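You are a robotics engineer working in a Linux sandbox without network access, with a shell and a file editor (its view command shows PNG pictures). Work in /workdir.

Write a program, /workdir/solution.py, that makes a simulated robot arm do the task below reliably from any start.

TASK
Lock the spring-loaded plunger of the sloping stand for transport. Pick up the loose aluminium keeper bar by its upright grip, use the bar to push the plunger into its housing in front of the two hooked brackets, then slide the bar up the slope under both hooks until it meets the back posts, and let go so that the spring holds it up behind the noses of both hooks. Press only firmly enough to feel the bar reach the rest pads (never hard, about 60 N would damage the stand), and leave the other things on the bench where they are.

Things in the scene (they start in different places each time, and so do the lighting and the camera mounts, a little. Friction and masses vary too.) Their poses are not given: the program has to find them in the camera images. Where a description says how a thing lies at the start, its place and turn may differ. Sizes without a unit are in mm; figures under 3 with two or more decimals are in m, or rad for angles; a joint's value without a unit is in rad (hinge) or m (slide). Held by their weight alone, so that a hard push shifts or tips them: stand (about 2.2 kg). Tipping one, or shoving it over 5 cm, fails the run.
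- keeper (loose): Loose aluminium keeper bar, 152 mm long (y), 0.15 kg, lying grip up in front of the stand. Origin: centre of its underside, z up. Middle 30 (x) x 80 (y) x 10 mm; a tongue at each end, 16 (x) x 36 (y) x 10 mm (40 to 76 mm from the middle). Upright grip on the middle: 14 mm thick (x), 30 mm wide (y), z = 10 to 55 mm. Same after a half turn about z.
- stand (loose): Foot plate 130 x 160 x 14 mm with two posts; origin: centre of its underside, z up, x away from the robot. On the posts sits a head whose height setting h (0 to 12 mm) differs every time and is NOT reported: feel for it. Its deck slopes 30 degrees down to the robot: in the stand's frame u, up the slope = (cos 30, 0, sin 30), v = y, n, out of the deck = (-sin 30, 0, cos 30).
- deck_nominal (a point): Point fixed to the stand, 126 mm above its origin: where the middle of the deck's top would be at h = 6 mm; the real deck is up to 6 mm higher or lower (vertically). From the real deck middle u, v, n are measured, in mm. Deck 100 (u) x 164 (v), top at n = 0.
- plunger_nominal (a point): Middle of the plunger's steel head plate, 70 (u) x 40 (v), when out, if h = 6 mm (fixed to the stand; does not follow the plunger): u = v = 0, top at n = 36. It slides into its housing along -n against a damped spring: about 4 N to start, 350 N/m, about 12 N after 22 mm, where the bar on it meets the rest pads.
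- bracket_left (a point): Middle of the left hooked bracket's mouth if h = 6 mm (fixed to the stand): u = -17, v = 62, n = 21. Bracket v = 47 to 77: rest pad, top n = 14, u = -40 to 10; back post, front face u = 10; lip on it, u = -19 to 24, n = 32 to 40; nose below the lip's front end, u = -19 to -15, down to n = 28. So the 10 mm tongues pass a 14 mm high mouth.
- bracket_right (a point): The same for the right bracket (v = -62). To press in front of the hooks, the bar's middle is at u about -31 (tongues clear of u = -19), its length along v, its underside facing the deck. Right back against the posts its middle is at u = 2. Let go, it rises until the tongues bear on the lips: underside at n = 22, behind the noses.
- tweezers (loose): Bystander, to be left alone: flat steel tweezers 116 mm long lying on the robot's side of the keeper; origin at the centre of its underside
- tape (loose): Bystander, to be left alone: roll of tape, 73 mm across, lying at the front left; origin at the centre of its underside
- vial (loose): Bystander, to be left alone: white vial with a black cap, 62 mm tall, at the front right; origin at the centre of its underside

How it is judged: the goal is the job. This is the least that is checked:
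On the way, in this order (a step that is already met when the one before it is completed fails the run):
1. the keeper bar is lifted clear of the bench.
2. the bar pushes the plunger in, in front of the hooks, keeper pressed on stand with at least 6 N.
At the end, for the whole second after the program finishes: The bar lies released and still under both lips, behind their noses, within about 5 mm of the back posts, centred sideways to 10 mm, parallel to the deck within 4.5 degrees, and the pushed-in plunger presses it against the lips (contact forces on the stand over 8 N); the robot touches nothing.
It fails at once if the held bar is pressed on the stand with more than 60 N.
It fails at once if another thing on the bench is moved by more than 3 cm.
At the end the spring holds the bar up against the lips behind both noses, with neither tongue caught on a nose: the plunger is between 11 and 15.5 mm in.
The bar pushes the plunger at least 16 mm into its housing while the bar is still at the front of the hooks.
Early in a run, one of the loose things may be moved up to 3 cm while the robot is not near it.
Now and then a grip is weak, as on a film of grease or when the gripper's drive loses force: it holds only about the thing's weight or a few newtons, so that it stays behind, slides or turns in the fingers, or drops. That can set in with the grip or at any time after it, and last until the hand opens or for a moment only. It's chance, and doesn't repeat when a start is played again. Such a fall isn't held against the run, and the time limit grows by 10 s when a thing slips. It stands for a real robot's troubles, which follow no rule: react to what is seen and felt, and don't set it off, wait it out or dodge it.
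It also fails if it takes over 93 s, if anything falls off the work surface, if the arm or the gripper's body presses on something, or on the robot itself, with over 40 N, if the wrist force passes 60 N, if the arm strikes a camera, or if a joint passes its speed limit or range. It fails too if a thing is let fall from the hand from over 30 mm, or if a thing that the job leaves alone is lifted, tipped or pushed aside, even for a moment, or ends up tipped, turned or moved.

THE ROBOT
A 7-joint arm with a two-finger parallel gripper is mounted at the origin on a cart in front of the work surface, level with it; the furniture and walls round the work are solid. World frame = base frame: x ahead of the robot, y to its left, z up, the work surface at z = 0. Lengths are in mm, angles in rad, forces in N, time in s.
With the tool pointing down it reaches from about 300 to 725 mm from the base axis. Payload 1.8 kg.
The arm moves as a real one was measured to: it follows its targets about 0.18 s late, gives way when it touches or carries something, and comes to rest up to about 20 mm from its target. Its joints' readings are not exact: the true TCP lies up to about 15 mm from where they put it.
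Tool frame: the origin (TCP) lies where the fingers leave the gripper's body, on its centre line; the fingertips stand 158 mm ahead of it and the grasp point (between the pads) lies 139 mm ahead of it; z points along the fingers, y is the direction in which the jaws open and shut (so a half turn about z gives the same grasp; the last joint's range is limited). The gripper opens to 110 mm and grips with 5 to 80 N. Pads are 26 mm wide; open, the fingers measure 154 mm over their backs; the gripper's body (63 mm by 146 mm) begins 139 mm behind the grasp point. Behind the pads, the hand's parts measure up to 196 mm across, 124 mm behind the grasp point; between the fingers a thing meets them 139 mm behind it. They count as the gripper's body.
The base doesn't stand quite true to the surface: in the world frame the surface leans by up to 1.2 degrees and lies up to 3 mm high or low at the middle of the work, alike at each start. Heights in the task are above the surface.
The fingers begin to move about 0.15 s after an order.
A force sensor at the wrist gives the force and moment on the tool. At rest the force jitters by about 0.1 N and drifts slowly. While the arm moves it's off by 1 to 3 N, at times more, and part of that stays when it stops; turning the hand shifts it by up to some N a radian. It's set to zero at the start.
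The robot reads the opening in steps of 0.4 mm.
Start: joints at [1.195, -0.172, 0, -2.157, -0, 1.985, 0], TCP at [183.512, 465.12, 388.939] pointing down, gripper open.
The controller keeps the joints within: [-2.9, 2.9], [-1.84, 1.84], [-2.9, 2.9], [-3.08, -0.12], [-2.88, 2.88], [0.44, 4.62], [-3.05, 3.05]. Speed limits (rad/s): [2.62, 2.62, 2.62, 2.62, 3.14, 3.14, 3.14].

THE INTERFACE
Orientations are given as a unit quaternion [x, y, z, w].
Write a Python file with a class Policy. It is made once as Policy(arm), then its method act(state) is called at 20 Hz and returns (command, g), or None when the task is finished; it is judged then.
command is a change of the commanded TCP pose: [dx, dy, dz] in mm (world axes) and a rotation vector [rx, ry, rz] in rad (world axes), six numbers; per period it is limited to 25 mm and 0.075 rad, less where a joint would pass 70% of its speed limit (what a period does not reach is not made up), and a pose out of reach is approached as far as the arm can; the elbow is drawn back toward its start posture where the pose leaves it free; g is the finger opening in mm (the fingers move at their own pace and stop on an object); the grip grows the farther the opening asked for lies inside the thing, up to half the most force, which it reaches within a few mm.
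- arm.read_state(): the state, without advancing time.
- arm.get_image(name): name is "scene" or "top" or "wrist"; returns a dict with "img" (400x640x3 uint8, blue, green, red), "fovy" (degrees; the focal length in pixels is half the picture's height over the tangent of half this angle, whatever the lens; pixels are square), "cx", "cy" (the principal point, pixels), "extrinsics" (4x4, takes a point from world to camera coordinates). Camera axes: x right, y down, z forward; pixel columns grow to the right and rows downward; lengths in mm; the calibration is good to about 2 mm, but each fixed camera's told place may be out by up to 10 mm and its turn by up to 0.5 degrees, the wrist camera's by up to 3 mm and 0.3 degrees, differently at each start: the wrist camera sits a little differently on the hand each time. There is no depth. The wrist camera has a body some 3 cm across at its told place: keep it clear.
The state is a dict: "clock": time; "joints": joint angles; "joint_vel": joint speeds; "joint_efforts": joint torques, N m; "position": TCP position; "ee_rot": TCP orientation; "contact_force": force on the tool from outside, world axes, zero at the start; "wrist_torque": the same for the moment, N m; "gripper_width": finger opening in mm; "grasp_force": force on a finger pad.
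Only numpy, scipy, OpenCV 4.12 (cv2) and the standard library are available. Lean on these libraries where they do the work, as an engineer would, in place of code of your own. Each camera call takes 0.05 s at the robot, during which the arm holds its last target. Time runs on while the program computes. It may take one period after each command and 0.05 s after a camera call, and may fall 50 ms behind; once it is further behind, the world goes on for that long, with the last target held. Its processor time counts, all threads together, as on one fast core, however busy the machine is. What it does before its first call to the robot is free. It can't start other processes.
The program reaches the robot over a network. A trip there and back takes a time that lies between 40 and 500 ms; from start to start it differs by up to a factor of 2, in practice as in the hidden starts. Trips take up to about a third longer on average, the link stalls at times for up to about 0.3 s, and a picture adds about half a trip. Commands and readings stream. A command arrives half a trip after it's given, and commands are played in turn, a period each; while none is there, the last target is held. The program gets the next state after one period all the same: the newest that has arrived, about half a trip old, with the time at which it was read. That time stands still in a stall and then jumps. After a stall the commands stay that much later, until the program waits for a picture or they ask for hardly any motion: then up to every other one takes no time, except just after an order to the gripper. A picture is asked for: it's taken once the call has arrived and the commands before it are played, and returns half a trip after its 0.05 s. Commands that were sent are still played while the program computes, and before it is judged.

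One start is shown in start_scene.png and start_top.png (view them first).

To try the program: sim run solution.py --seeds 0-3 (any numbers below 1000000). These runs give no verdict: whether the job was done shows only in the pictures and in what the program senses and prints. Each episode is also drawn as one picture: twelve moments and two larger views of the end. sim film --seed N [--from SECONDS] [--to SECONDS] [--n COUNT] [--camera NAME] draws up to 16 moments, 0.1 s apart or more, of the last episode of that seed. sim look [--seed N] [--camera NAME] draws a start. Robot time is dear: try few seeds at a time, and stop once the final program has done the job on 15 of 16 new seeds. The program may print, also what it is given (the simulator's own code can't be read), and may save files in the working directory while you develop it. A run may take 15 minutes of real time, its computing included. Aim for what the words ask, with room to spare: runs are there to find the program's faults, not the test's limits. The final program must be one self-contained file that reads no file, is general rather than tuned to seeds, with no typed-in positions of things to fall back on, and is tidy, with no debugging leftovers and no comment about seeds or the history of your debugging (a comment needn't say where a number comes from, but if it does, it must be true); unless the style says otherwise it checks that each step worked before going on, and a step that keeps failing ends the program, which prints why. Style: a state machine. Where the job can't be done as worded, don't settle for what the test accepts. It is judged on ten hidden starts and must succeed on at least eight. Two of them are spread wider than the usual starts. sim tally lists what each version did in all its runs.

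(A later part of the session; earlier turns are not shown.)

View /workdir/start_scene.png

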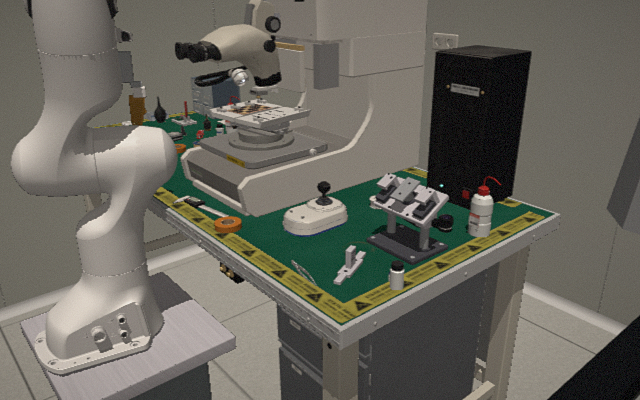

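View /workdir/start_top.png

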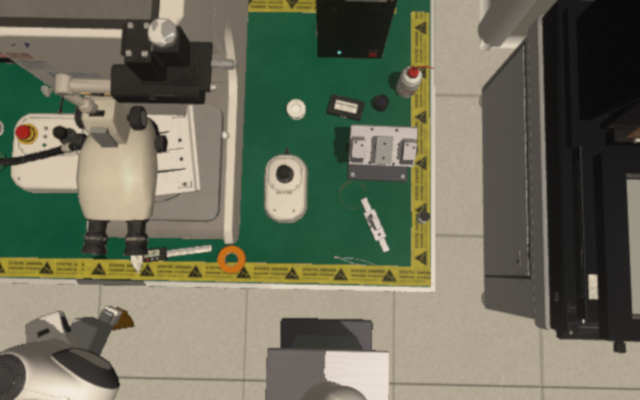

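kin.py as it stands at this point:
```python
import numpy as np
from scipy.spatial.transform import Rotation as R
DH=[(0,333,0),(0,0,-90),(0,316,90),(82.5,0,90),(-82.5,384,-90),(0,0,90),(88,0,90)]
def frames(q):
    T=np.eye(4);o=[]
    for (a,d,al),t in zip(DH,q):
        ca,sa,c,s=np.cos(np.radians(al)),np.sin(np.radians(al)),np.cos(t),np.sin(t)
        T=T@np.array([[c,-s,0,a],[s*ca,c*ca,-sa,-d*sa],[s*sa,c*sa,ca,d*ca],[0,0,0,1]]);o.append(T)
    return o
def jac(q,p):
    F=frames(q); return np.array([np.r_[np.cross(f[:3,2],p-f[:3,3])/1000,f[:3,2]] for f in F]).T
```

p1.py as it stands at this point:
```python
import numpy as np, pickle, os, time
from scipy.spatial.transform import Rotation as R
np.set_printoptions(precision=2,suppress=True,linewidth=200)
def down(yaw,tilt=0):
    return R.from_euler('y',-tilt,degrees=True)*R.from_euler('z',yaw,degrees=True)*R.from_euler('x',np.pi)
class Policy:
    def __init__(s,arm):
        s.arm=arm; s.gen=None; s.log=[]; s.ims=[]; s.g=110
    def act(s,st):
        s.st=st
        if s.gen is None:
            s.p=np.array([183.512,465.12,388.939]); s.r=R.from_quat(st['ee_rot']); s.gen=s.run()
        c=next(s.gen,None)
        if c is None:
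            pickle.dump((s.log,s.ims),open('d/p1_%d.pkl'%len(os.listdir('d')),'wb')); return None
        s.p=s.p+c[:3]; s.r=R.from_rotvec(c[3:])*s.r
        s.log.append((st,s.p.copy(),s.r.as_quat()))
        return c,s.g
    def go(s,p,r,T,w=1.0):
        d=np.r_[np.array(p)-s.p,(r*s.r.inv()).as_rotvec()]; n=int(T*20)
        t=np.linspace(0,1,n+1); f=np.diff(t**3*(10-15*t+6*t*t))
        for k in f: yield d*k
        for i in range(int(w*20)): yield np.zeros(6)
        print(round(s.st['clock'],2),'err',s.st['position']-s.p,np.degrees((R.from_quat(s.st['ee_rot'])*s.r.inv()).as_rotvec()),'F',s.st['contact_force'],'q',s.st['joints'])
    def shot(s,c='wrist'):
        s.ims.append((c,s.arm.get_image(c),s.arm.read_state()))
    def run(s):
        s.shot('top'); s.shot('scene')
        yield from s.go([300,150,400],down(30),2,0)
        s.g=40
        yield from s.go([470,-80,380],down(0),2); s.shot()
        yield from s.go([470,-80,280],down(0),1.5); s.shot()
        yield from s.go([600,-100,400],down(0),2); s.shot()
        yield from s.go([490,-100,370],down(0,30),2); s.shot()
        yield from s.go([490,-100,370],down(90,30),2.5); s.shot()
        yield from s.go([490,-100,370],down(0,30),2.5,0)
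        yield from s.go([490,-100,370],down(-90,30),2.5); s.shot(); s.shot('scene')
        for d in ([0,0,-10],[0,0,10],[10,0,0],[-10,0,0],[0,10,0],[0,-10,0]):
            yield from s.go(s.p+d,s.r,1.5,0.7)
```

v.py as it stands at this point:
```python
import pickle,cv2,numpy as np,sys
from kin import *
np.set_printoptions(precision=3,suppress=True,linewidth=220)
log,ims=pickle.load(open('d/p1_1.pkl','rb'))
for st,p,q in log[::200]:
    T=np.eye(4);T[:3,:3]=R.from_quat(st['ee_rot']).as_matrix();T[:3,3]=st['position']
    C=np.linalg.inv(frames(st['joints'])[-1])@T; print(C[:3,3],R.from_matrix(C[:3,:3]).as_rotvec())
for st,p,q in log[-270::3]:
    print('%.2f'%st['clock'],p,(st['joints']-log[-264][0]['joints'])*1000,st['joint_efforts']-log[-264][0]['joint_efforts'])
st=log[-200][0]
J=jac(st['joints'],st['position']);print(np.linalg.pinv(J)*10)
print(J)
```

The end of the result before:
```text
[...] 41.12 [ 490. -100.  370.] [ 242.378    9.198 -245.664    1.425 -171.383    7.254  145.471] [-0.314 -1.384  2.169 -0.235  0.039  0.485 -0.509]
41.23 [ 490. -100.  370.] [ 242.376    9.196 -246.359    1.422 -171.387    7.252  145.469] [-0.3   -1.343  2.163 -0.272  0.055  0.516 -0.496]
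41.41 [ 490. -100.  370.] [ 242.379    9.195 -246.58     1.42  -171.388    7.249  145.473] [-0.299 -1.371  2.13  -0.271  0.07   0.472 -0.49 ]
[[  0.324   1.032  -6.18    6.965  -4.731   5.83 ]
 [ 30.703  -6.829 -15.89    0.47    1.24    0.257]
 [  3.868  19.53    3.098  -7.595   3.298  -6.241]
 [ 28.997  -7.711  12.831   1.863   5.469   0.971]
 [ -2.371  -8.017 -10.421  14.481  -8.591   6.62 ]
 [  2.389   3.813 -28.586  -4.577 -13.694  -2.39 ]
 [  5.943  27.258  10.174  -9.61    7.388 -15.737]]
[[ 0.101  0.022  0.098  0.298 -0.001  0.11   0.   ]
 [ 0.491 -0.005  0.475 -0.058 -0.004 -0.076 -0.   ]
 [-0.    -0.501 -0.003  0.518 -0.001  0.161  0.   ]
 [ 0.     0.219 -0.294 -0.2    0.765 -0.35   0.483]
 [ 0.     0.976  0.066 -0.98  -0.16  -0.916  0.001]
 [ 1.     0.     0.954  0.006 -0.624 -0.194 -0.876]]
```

```bash
cd /workdir; python3 - <<'E'
s=open('p1.py').read()
s=s[:s.index('    def run(s):')]+'''    def run(s):
        s.shot('top')
        yield from s.go([300,150,400],down(30),1.5,0)
        yield from s.go([480,-60,380],down(0),1.5,0)
        yield from s.go([500,-100,330],down(0,25),1.5); s.shot()
        yield from s.go([520,-130,360],down(45,30),1.5); s.shot()
        yield from s.go([540,-130,330],down(90,30),1.5); s.shot()
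        yield from s.go([540,-130,330],s.r,0.2,6)
        p0=s.p.copy(); r0=s.r; rng=np.random.default_rng(0); s.marks=[]
        for i in range(42):
            a=1 if i<21 else 2.0
            yield from s.go(p0+rng.uniform(-6,6,3)*a,R.from_rotvec(rng.uniform(-.02,.02,3)*a)*r0,0.15,1.4)
            s.ims.append(('mark',len(s.log),s.st))
'''
s=s.replace("        print(round","        if T>1: print(round")
open('p2.py','w').write(s)
E
sim run p2.py --seeds 3; ls d
```

```text
seed 3: ran (85.19 s)
  peaks (forces smoothed over 0.04 s; joint_speed as a share of its limit): {'wrist_N': 5.17, 'joint_speed': 0.36}
  printed:
    1.82 err [-6.01 61.9  -4.36] [0.07 0.51 8.07] F [ 0.99 -2.66  0.28] q [ 0.86 -0.62 -0.2  -2.53 -0.12  1.9   0.07]
    3.31 err [-48.2   41.18   0.61] [ 0.16 -0.64  5.88] F [ 1.15 -3.13  0.  ] q [ 0.38 -0.41 -0.39 -2.38 -0.16  2.   -0.01]
    5.82 err [ 1.11  0.93 -3.52] [ 0.06  0.76 -0.46] F [ 0.43 -1.26  0.  ] q [ 0.08 -0.23 -0.29 -2.52  0.05  2.71 -0.24]
    8.79 err [-4.53  3.05 -7.5 ] [ 0.71  0.86 -0.24] F [ 0.01 -0.23 -0.02] q [ 0.07 -0.22 -0.31 -2.47  0.16  2.74 -1.17]
    11.8 err [-4.93  2.96 -7.28] [ 0.88  1.41 -0.13] F [-0.8   0.11 -0.42] q [ 0.04 -0.11 -0.26 -2.43  0.28  2.8  -2.04]
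seed 3 drawn, picture: /workdir/pics/film_3_3.png
1 run
p0.pkl
p1_1.pkl
p1_2.pkl
```

```bash
cd /workdir; cat > v.py <<'E'
import pickle,cv2,numpy as np,sys
from kin import *
from scipy.optimize import least_squares
np.set_printoptions(precision=3,suppress=True,linewidth=220)
log,ims=pickle.load(open('d/p1_2.pkl','rb'))
I=[cv2.resize(i[1]['img'][:300,120:520],None,fx=2,fy=2,interpolation=cv2.INTER_CUBIC) for i in ims if i[0]=='wrist']
cv2.imwrite('m.png',np.vstack([np.hstack(I[:2]),np.hstack([I[2],I[2]*0])]))
D=[]
for k,n,st in [i for i in ims if i[0]=='mark']:
    _,p,qq=log[n-1]
    e=np.r_[(p-st['position'])/1000,(R.from_quat(qq)*R.from_quat(st['ee_rot']).inv()).as_rotvec()]
    J=jac(st['joints'],st['position'])
    tau=np.mean([l[0]['joint_efforts'] for l in log[n-3:n]],0)
    D.append((st['joints'],e,J,tau))
    print(e[:3]*1000,np.degrees(e[3:]),np.linalg.pinv(J)@e*1000,tau)
q=np.array([d[0] for d in D]);E=np.array([d[1] for d in D]);T=np.array([d[3] for d in D])
A=np.c_[E,q-q.mean(0),np.ones(len(q))]
c=np.linalg.lstsq(A,T,rcond=None)[0]
print('dtau/de');print(c[:6].T);print((A@c-T).std(0));J=D[20][2];print(J.T);print(np.linalg.pinv(J))
print('Kcart');print(np.linalg.pinv(J.T)@c[:6].T)
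E
python3 v.py
```

View /workdir/m.png

```text
[ 4.489 -3.215  7.571] [-1.31  -1.1    0.384] [ -4.005  -0.873   1.283   9.552 -22.21   14.387   2.786] [ -0.84  -30.024   0.799  26.273   0.076   4.51   -0.43 ]
[ 1.409  0.321 10.327] [ 0.378 -0.709 -1.132] [ -3.737 -15.352   3.635   5.749 -12.174  -7.062  33.762] [ -0.838 -31.053   0.783  26.293   0.95    3.878   0.448]
[ 2.502 -2.5    7.794] [-1.029 -0.118  0.461] [ -7.624  -5.368   1.895  12.62  -36.774 -10.833  15.701] [ -0.844 -30.312   0.756  26.346  -0.443   3.681  -0.286]
[-1.491 -0.903  5.092] [-1.15  -1.2    0.275] [ -1.419 -14.364   1.837 -13.816 -12.663  25.485  -1.806] [ -0.496 -30.22    0.642  24.614   0.488   4.553  -0.437]
[-1.212 -0.011 11.058] [ 0.164 -0.25   0.683] [ -0.762 -22.208  -3.318   6.02    1.35  -27.648 -11.259] [ -0.374 -31.596   0.154  26.348   0.92    3.17   -0.402]
[-0.236  0.046  5.7  ] [-0.545 -1.109 -0.072] [  0.547 -12.174   1.636  -7.672  -2.213  17.682   0.542] [ -0.282 -30.559   0.599  25.004   0.929   4.307  -0.25 ]
[-4.289 -0.105 10.686] [-0.721 -0.738 -0.956] [ -9.574 -31.611   6.972 -15.927 -44.601   5.43   49.392] [ -0.719 -32.066   0.268  25.426  -0.479   4.206   0.44 ]
[-1.085  0.244  4.79 ] [-0.572 -0.994  0.252] [  1.761 -12.7     0.524  -9.315   2.988  15.695  -9.84 ] [  0.341 -30.224  -0.052  24.807   0.881   4.114  -0.412]
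[-8.091  0.93   9.78 ] [-0.634 -0.448 -0.872] [-10.061 -40.746   7.05  -26.348 -45.983   0.73   49.581] [ -0.744 -32.221   0.338  24.585  -0.428   3.924   0.422]
[-2.907  0.58   6.085] [-0.747 -1.368  0.143] [  1.735 -20.754   1.316 -18.473   1.894  24.603  -8.136] [  0.341 -30.796  -0.062  24.606   0.921   4.493  -0.412]
[-0.863  0.966  4.714] [-0.816 -1.368  0.213] [  3.057 -13.164   2.186 -13.731   3.365  27.862  -9.49 ] [  0.602 -30.239   0.199  24.601   0.896   4.498  -0.437]
[-5.027  2.129  8.259] [-0.832 -0.937 -0.87 ] [ -6.057 -31.439   8.976 -24.67  -39.138  18.871  45.959] [  0.224 -31.597   0.276  24.506  -0.502   4.372   0.403]
[-2.14   2.271  9.875] [-0.09  -0.947 -0.73 ] [ -2.048 -25.952   5.336 -10.794 -15.145   5.017  28.737] [  0.559 -31.639  -0.02   25.429   0.439   4.073   0.277]
[ 2.237 -0.687  9.419] [ 0.144 -0.753 -0.95 ] [ -3.642 -10.691   2.595   7.683 -12.359  -2.963  28.253] [ -0.166 -30.996  -0.321  26.394   0.678   3.974   0.354]
[-4.134  2.015  9.065] [-0.444 -1.318  0.21 ] [  2.384 -29.895   1.496 -19.263   4.086  13.636  -7.281] [  0.688 -31.825  -0.121  25.015   0.862   4.238  -0.336]
[1.359 1.425 7.045] [-0.607 -0.009  0.314] [ -4.016  -9.957   4.378   6.094 -34.778 -11.301  25.096] [  0.454 -30.724   0.697  25.685  -0.535   3.367  -0.069]
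[-7.373  1.018  9.357] [-0.569 -0.48  -0.915] [ -9.413 -38.224   7.455 -25.29  -43.162   3.702  48.784] [ -0.441 -31.924   0.064  24.638  -0.543   3.94    0.466]
[0.536 0.402 5.78 ] [-1.164 -0.985  0.513] [ -0.626 -10.444   3.419  -5.701 -17.206  17.684   0.999] [  0.573 -30.4     0.31   25.175  -0.01    4.292  -0.417]
[-6.999  0.705  9.707] [-0.936 -1.085 -1.069] [ -9.26  -38.587   8.309 -29.91  -44.949  19.308  50.505] [ -0.729 -32.096   0.392  24.52   -0.409   4.57    0.459]
[ 0.161 -1.532 11.224] [-0.658 -0.613 -0.955] [-10.548 -19.157   6.162   1.7   -45.77   -3.113  50.253] [ -0.843 -31.597   0.233  26.405  -0.426   4.137   0.44 ]
[-4.231 -0.658 10.834] [-0.628 -1.486  0.185] [ -0.252 -31.7    -1.018 -17.753   0.974  13.504  -9.521] [ -0.147 -32.127  -0.447  25.466   0.944   4.522  -0.398]
[ 4.183 -3.869  7.79 ] [-1.076 -1.32   0.224] [ -2.236  -1.804  -1.081   8.215 -10.087  17.033  -4.792] [ -0.655 -31.192  -0.118  26.188   0.522   4.64   -0.439]
[ 1.387  1.588 11.292] [-0.47  -0.213  0.264] [ -3.511 -17.75    3.361   8.288 -33.929 -18.82   26.4  ] [  0.014 -32.293   1.226  26.415  -0.279   3.508  -0.045]
[ 4.229 -0.924 15.456] [-0.33  -0.431 -0.755] [ -7.205 -15.801   3.348  19.908 -45.794 -22.587  52.1  ] [ -0.746 -33.138   0.798  27.896  -0.419   3.788   0.461]
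[-6.035  2.55   9.658] [-0.811 -1.734  0.174] [  3.346 -37.442   3.213 -30.842   3.727  27.342  -8.333] [  0.612 -32.835   0.281  24.303   0.794   4.527  -0.427]
[-6.442  0.439  9.356] [-0.902 -1.631  0.086] [  0.931 -36.709   1.199 -29.617   0.81   25.54   -8.847] [  0.018 -31.918  -0.171  24.227   0.705   4.54   -0.4  ]
[ 2.067 -1.263  6.859] [-0.564 -0.167 -0.808] [ -9.611  -5.667   6.107   7.944 -46.06   -3.914  49.293] [ -0.86  -30.567   0.726  26.073  -0.451   3.846   0.384]
[-7.554  1.898  9.538] [-0.34  -1.028  0.254] [  0.748 -39.326   0.477 -26.517   0.651   5.69   -5.697] [  0.356 -32.223  -0.269  24.624   0.871   4.056  -0.33 ]
[4.347 0.367 7.742] [-0.22  -0.889  0.295] [ 1.901 -2.917  0.591 12.243  3.092  0.115 -5.625] [  0.636 -30.763   0.064  26.264   0.829   3.874  -0.321]
[0.032 1.25  9.466] [-0.526  0.179  0.647] [ -3.972 -16.265   2.269   7.76  -33.081 -24.331  18.101] [  0.297 -31.786   0.699  26.343  -0.484   3.066  -0.189]
[-0.439 -3.093  3.519] [-1.277 -0.801 -1.089] [ -5.728  -7.532   3.282 -10.739 -41.68   29.501  42.056] [ -0.967 -30.873  -0.19   24.598  -0.531   4.592   0.355]
[-5.856  2.003  9.109] [-0.745 -1.633 -0.119] [  1.232 -35.168   3.613 -29.23   -3.105  26.769   2.253] [  0.625 -31.926  -0.133  24.519   0.67    4.692  -0.235]
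[-0.703  1.849 11.836] [-0.176 -1.135  0.487] [  2.418 -24.508   0.081  -2.41    4.813  -3.651  -9.482] [  0.578 -31.793   0.295  26.382   0.809   3.881  -0.379]
[ 5.081 -1.096  6.601] [-1.005 -0.482 -1.086] [ -9.884   1.639   8.563  11.78  -61.388   8.323  66.462] [ -0.769 -30.862   0.395  26.29   -0.442   4.398   0.367]
[-4.955 -0.653  7.954] [-0.656  0.143  0.36 ] [ -7.793 -26.645   1.654  -8.392 -31.466 -17.655  14.537] [ -0.687 -31.569  -0.552  25.383   0.398   3.44   -0.429]
[-0.584  1.052  4.892] [-0.937 -1.305 -0.409] [  0.588 -12.663   6.163 -14.155  -9.292  32.45   11.503] [  0.594 -30.168  -0.342  24.682   0.693   4.576  -0.303]
[2.227 0.006 5.651] [-0.412  0.688 -0.89 ] [-10.832  -2.568   8.439  14.126 -56.72  -20.129  63.116] [ -0.862 -30.409   0.75   26.432  -0.408   3.199   0.385]
[-5.861  1.258  7.404] [-0.949 -1.4   -0.13 ] [ -1.592 -32.279   4.198 -28.967 -12.164  26.971   7.105] [ -0.283 -31.497   0.003  24.829   0.947   4.633  -0.401]
[6.656 0.642 5.832] [-0.902 -1.368 -0.01 ] [ 1.801  5.447  5.45   9.847 -8.262 24.991  7.066] [  0.345 -29.765   0.727  26.68    0.947   4.648  -0.431]
[-0.94   1.962  4.842] [-0.987 -1.417 -0.162] [  2.476 -15.238   6.123 -16.971  -4.842  33.868   4.454] [  0.675 -30.157   0.035  24.765   0.849   4.502  -0.396]
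[-2.001  0.008  8.944] [-0.78  -0.308 -1.167] [-14.339 -22.156  12.551  -6.735 -53.925   0.129  62.056] [ -0.664 -30.647  -0.042  25.916  -0.431   3.989   0.417]
[3.783 0.056 7.176] [-0.81  -1.375 -0.21 ] [  0.238  -4.445   4.237   2.391 -10.661  22.668  10.523] [  0.617 -30.893  -0.543  25.931   0.821   4.628  -0.361]
dtau/de
[[  51.197  226.481  -23.137    2.322  -18.46    17.126]
 [  82.026  -56.043 -252.726   14.334    4.274    3.652]
 [  39.712  221.5     24.556  -24.398   13.183   -1.929]
 [ 188.699  -35.528  207.39     0.282   13.883    3.153]
 [   0.235  -61.289  -87.105   70.468  -46.391   24.559]
 [   8.496   -6.177  -18.065  -20.589  -42.104  -12.372]
 [  -2.809   22.15    23.566   -2.046   10.359  -30.489]]
[0.137 0.129 0.194 0.061 0.17  0.023 0.067]
[[ 0.13   0.542 -0.     0.     0.     1.   ]
 [-0.008  0.001 -0.557  0.168  0.986  0.   ]
 [ 0.13   0.54   0.003 -0.085  0.014  0.996]
 [ 0.321 -0.076  0.503 -0.223 -0.975 -0.005]
 [-0.008 -0.016 -0.004  0.715 -0.16  -0.68 ]
 [ 0.103 -0.093  0.157 -0.425 -0.873 -0.241]
 [ 0.    -0.     0.     0.486  0.005 -0.874]]
[[ 0.125  0.46  -0.502  0.314 -0.333  0.254]
 [ 2.739 -0.687 -1.714  0.036  0.064  0.02 ]
 [ 0.241  1.321  0.135 -0.328  0.128 -0.263]
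 [ 3.131 -1.007  0.854  0.257  0.465  0.144]
 [-0.358 -1.752 -2.07   2.016 -1.514  1.095]
 [-0.329  0.71  -2.497 -0.63  -1.306 -0.355]
 [ 0.769  3.205  1.874 -1.412  1.302 -1.91 ]]
Kcart
[[ 826.36  -142.186   15.316   14.573   94.466   -6.605]
 [-173.65   645.049  201.927 -185.883   76.582 -149.872]
 [ -26.8    165.711  894.753 -127.1    236.155  -89.521]
 [  53.553 -163.653 -168.623  167.234  -88.026  107.292]
 [  66.024   62.64   277.31   -85.344  153.283  -64.964]
 [  33.989 -114.351 -121.389   95.747  -61.716   94.896]]
```

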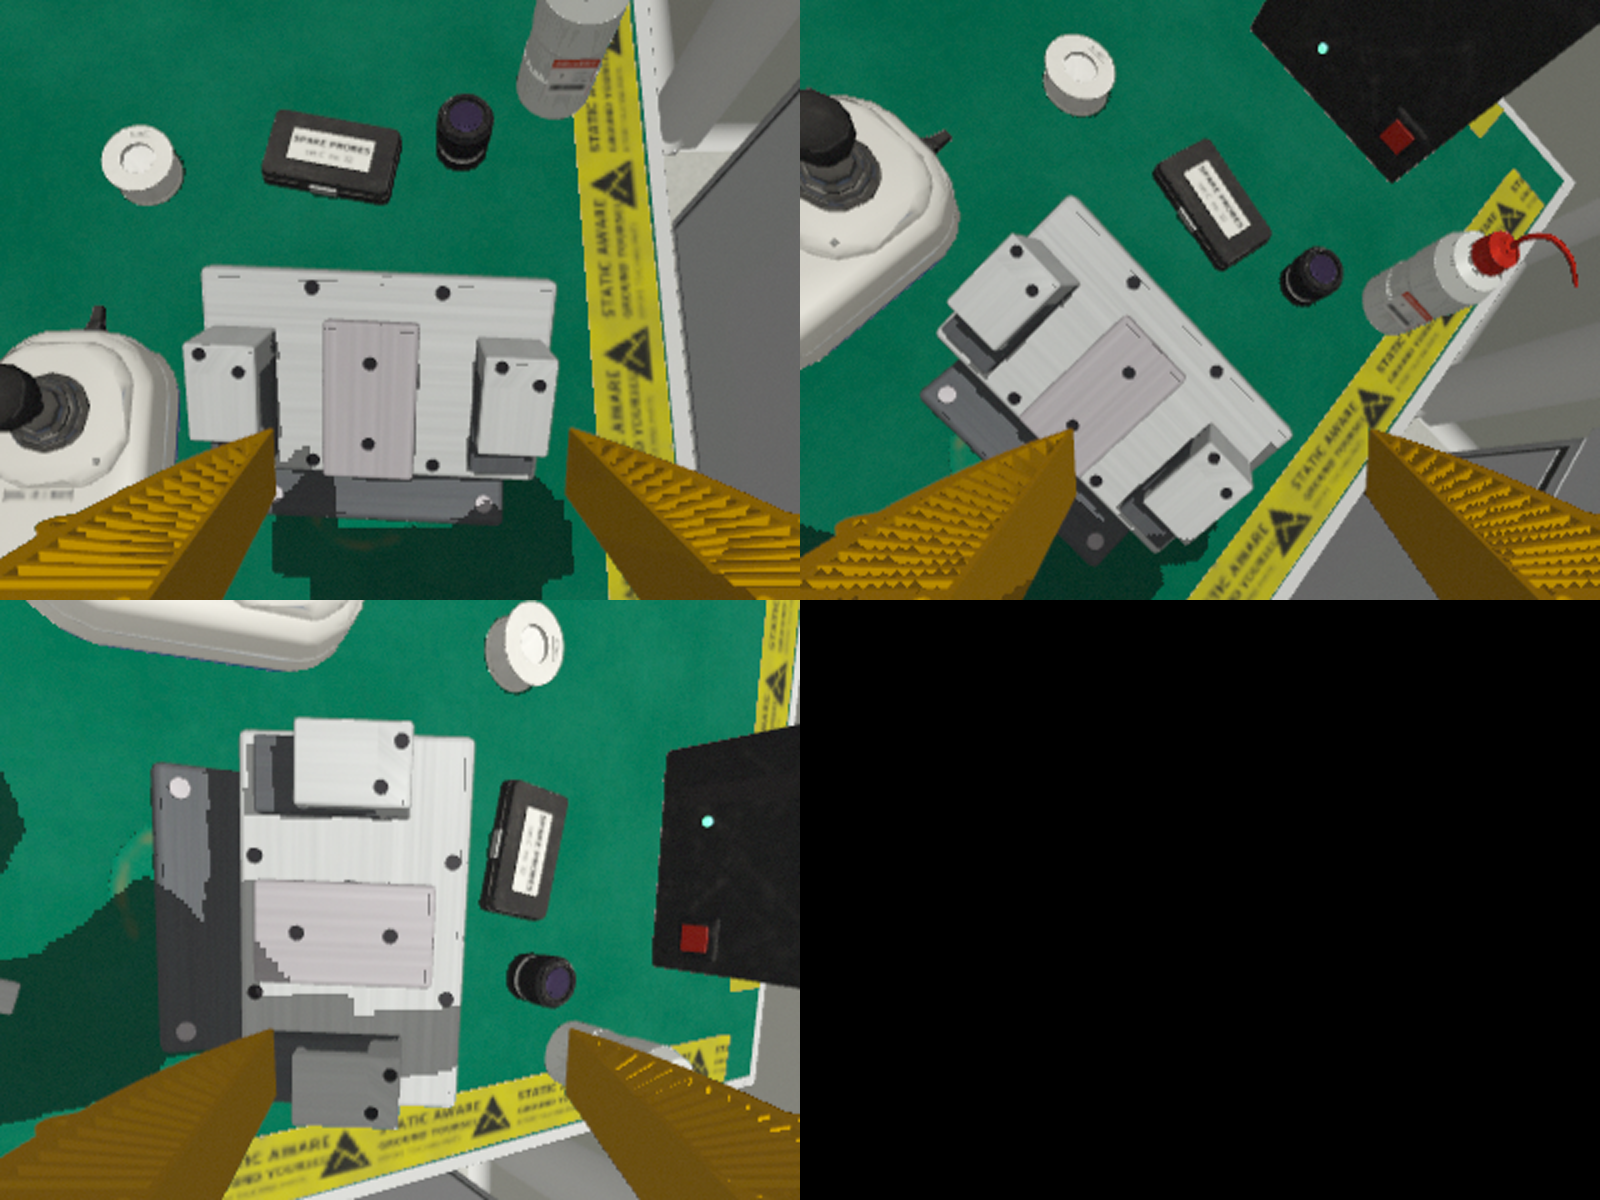

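```bash
cd /workdir; cat > v.py <<'E'
import pickle,cv2,numpy as np,sys
from kin import *
from scipy.optimize import least_squares
np.set_printoptions(precision=3,suppress=True,linewidth=220)
log,ims=pickle.load(open('d/p1_2.pkl','rb'))
D=[]
for k,n,st in [i for i in ims if i[0]=='mark']:
    _,p,qq=log[n-1]
    e=np.r_[(p-st['position'])/1000,(R.from_quat(qq)*R.from_quat(st['ee_rot']).inv()).as_rotvec()]
    J=jac(st['joints'],st['position'])
    tau=np.mean([l[0]['joint_efforts'] for l in log[n-3:n]],0)
    D.append((st['joints'],e,J,tau,st))
q=np.array([d[0] for d in D]);T=np.array([d[3] for d in D]);qm=q.mean(0)
def model(x,off):
    o=[]
    for qq,e,J,tau,st in D:
        Jp=np.linalg.pinv(J); N=np.eye(7)-Jp@J
        dq=Jp@e+N@(qm-qq)
        J2=jac(qq,st['position']+R.from_quat(st['ee_rot']).apply([0,0,off]))
        o.append((np.diag(x[:7])+J2.T@np.diag([x[7]]*3+[x[8]]*3)@J2)@dq)
    return np.array(o)
A=np.c_[(q-qm)[:,[1,3,5]],np.ones(len(q))]
def res(x):
    r=T-model(x,x[9]); return (r-A@np.linalg.lstsq(A,r,rcond=None)[0]).ravel()
s=least_squares(res,[40,30,50,25,35,25,10,400,15,0]);print(s.x,s.fun.reshape(-1,7).std(0))
M=model(s.x,s.x[9]);print(np.sort(M,0)[[0,1,2,4,8,-9,-5,-3,-2,-1]])
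E
python3 v.py
```

```bash
cd /workdir; cat > w.py <<'E'
import pickle,cv2,numpy as np
np.set_printoptions(precision=2,suppress=True,linewidth=220)
def blobs(img):
    g=img.max(2).astype(np.float32)
    bg=cv2.morphologyEx(g,cv2.MORPH_CLOSE,cv2.getStructuringElement(cv2.MORPH_ELLIPSE,(15,15)))
    d=1-g/(bg+1)
    n,l,s,c=cv2.connectedComponentsWithStats(((d>.4)&(bg>70)).astype(np.uint8))
    return [(c[i],s[i,4]) for i in range(1,n) if 8<s[i,4]<120 and max(s[i,2:4])<1.6*min(s[i,2:4]) and s[i,4]>.55*s[i,2]*s[i,3]]
out=[]
for f in ('d/p1_1.pkl','d/p1_2.pkl'):
  log,ims=pickle.load(open(f,'rb'))
  for c,im,st in [i for i in ims if i[0]=='wrist']:
    I=im['img'].copy();B=blobs(I)
    for k,(p,a) in enumerate(B):
        cv2.putText(I,str(k),(int(p[0])+4,int(p[1])),0,.35,(0,0,255),1)
    out.append(I[:300,100:540])
cv2.imwrite('m.png',cv2.resize(np.vstack([np.hstack(out[i:i+3]) for i in (0,3,6)]),None,fx=1.4,fy=1.4))
E
python3 w.py
```

View /workdir/m.png

```text
[ 36.054  30.202  46.657  27.256  29.49   24.858   9.722 358.759  13.213 -54.524] [0.177 0.165 0.221 0.08  0.18  0.063 0.081]
[[-1.185 -3.484 -0.872  0.019 -1.835 -0.225 -0.235]
 [-0.994 -3.326 -0.327  0.173 -1.618 -0.214 -0.231]
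 [-0.918 -3.321 -0.302  0.2   -1.577 -0.192 -0.229]
 [-0.824 -3.3   -0.255  0.217 -1.344  0.079 -0.216]
 [-0.571 -3.177 -0.032  0.256 -1.262  0.426 -0.212]
 [ 0.422 -1.604  0.45   2.034 -0.048  1.254  0.583]
 [ 0.536 -1.483  0.604  2.142 -0.031  1.27   0.599]
 [ 0.647 -1.09   0.904  2.201 -0.024  1.297  0.738]
 [ 0.749 -1.087  0.91   2.271 -0.001  1.302  0.756]
 [ 0.828 -1.035  1.072  3.644  0.02   1.313  0.759]]
```

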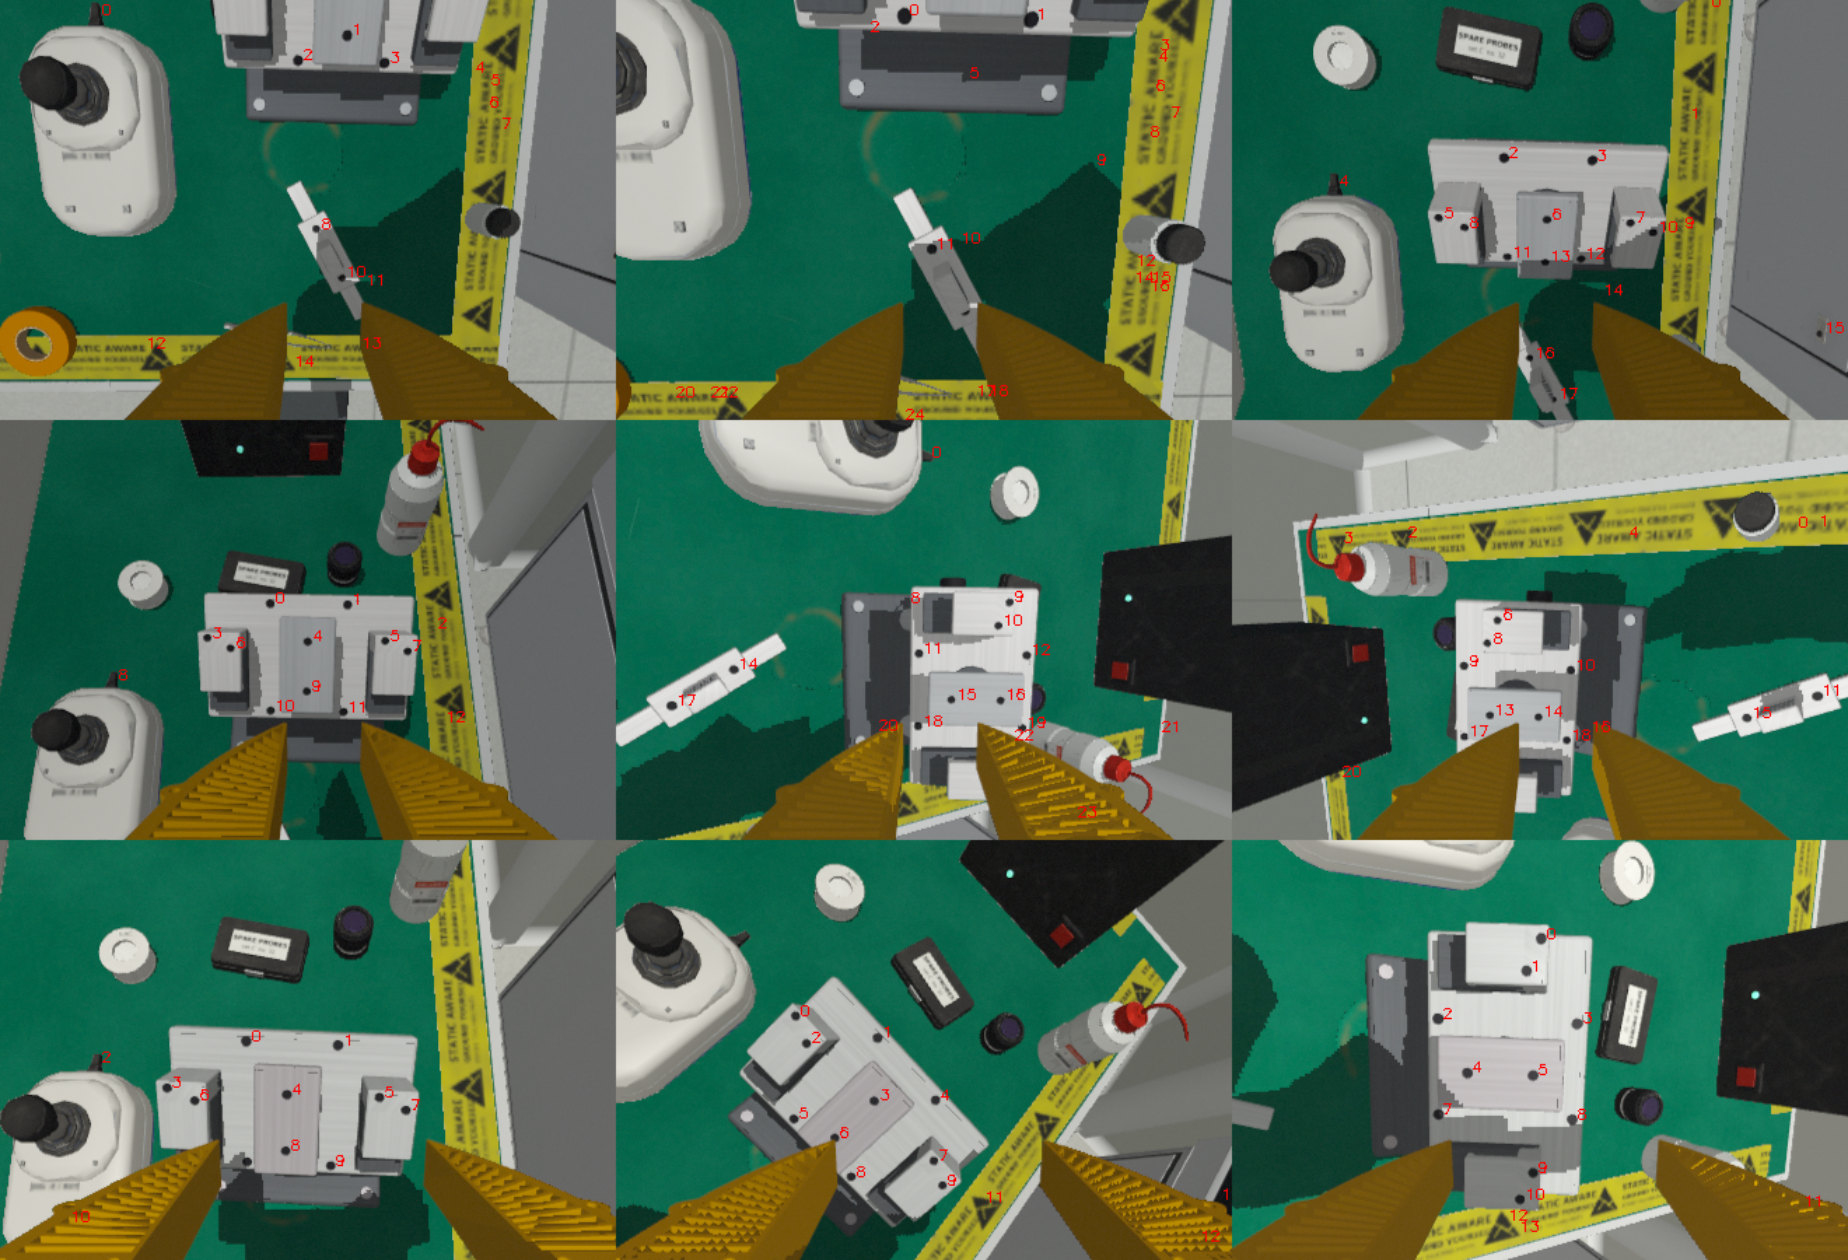

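```bash
cd /workdir; cat > ba.py <<'E'
import pickle,cv2,numpy as np
from scipy.optimize import least_squares
from scipy.spatial.transform import Rotation as R
exec(open('w.py').read().split('out=[]')[0])
W=[]
for f in ('d/p1_1.pkl','d/p1_2.pkl'):
  W+=[i[1] for i in pickle.load(open(f,'rb'))[1] if i[0]=='wrist']
# order: deck BL BR FL FR, plunger B F, lipL outer, lipL inner, lipR inner, lipR outer
ids={2:[2,3,11,12,6,13,5,8,7,10],3:[0,1,10,11,4,9,3,6,5,7],4:[12,-1,11,18,16,15,9,10,-1,-1],5:[17,9,18,10,13,14,-1,-1,8,6],6:[0,1,-1,9,4,8,3,6,5,7],7:[1,4,5,8,3,-1,0,2,7,9],8:[3,8,2,7,5,4,0,1,9,10]}
X0=np.array([[42,28,0],[42,-28,0],[-42,28,0],[-42,-28,0],[18,0,36],[-18,0,36],[20,70,40],[13,54,40],[20,-54,40],[13,-70,40]],float)
def K(im):
    f=200/np.tan(np.radians(im['fovy']/2));return np.array([[f,0,im['cx']],[0,f,im['cy']],[0,0,1]])
obs=[];P=[]
for k,id in ids.items():
    B=blobs(W[k]['img']);m=[i for i in range(10) if id[i]>=0];uv=np.array([B[id[i]][0] for i in m])
    _,r,t=cv2.solvePnP(X0[m],uv,K(W[k]),None,flags=cv2.SOLVEPNP_SQPNP);P.append(np.r_[r.ravel(),t.ravel()]);obs.append((k,m,uv))
def pts(x):
    a,b,c,u1,v1,u2,v2,n1,n2=x[:9]
    return np.array([[a,b,0],[a,-b,0],[-a,b,0],[-a,-b,0],[c,0,n1],[-c,0,n1],[u1,62+v1,n2],[u2,62+v2,n2],[u1,-62+v1,n2],[u2,-62+v2,n2]])
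def res(x):
    X=pts(x);r=[]
    for j,(k,m,uv) in enumerate(obs):
        p=x[9+6*j:15+6*j];r.append((cv2.projectPoints(X[m],p[:3],p[3:],K(W[k]),None)[0][:,0]-uv).ravel())
    return np.r_[np.concatenate(r),(x[4]+x[6])*10]
s=least_squares(res,np.r_[42,28,18,20,8,13,-8,36,40,np.ravel(P)],loss='soft_l1',f_scale=.3);print(s.x[:9],s.fun.std())
out=[]
for j,(k,m,uv) in enumerate(obs):
    p=s.x[9+6*j:15+6*j];T=np.eye(4);T[:3,:3]=R.from_rotvec(p[:3]).as_matrix();T[:3,3]=p[3:]
    S=np.linalg.inv(W[k]['extrinsics'])@T;print(k,S[:3,3],R.from_matrix(S[:3,:3]).as_euler('xyz',degrees=True))
    I=cv2.resize(W[k]['img'],None,fx=4,fy=4,interpolation=cv2.INTER_CUBIC)
    for (u0,u1,v0,v1,n) in [(-50,50,-82,82,0),(-35,35,-20,20,36),(-19,24,47,77,40),(-19,24,-77,-47,40),(-40,10,47,77,14)]:
        q=cv2.projectPoints(np.array([[u0,v0,n],[u1,v0,n],[u1,v1,n],[u0,v1,n]],float),p[:3],p[3:],K(W[k]),None)[0][:,0]
        cv2.polylines(I,[np.int32((q+.5)*4-.5)],True,(0,0,255),1)
    if k in(6,8): out.append(I[200:1150,780:1680])
cv2.imwrite('m.png',np.hstack(out))
E
python3 ba.py
```

View /workdir/m.png

```text
[43.11 30.02 18.01 20.04  7.98 13.06 -7.98 36.04 40.22] 0.09339200600059637
2 [ 654.76 -101.22  132.35] [ -1.02 -29.76  -1.79]
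3 [654.7  -95.37 132.05] [ -0.03 -29.82  -1.75]
4 [656.74 -97.89 132.25] [ -0.78 -29.59  -1.7 ]
5 [656.73 -93.9  132.85] [ -0.67 -29.99  -1.72]
6 [609.28 -79.29 127.65] [ -0.58 -29.79  -3.06]
7 [608.56 -80.44 127.11] [ -0.57 -29.69  -3.1 ]
8 [608.58 -80.76 127.15] [ -0.69 -29.75  -3.03]
```

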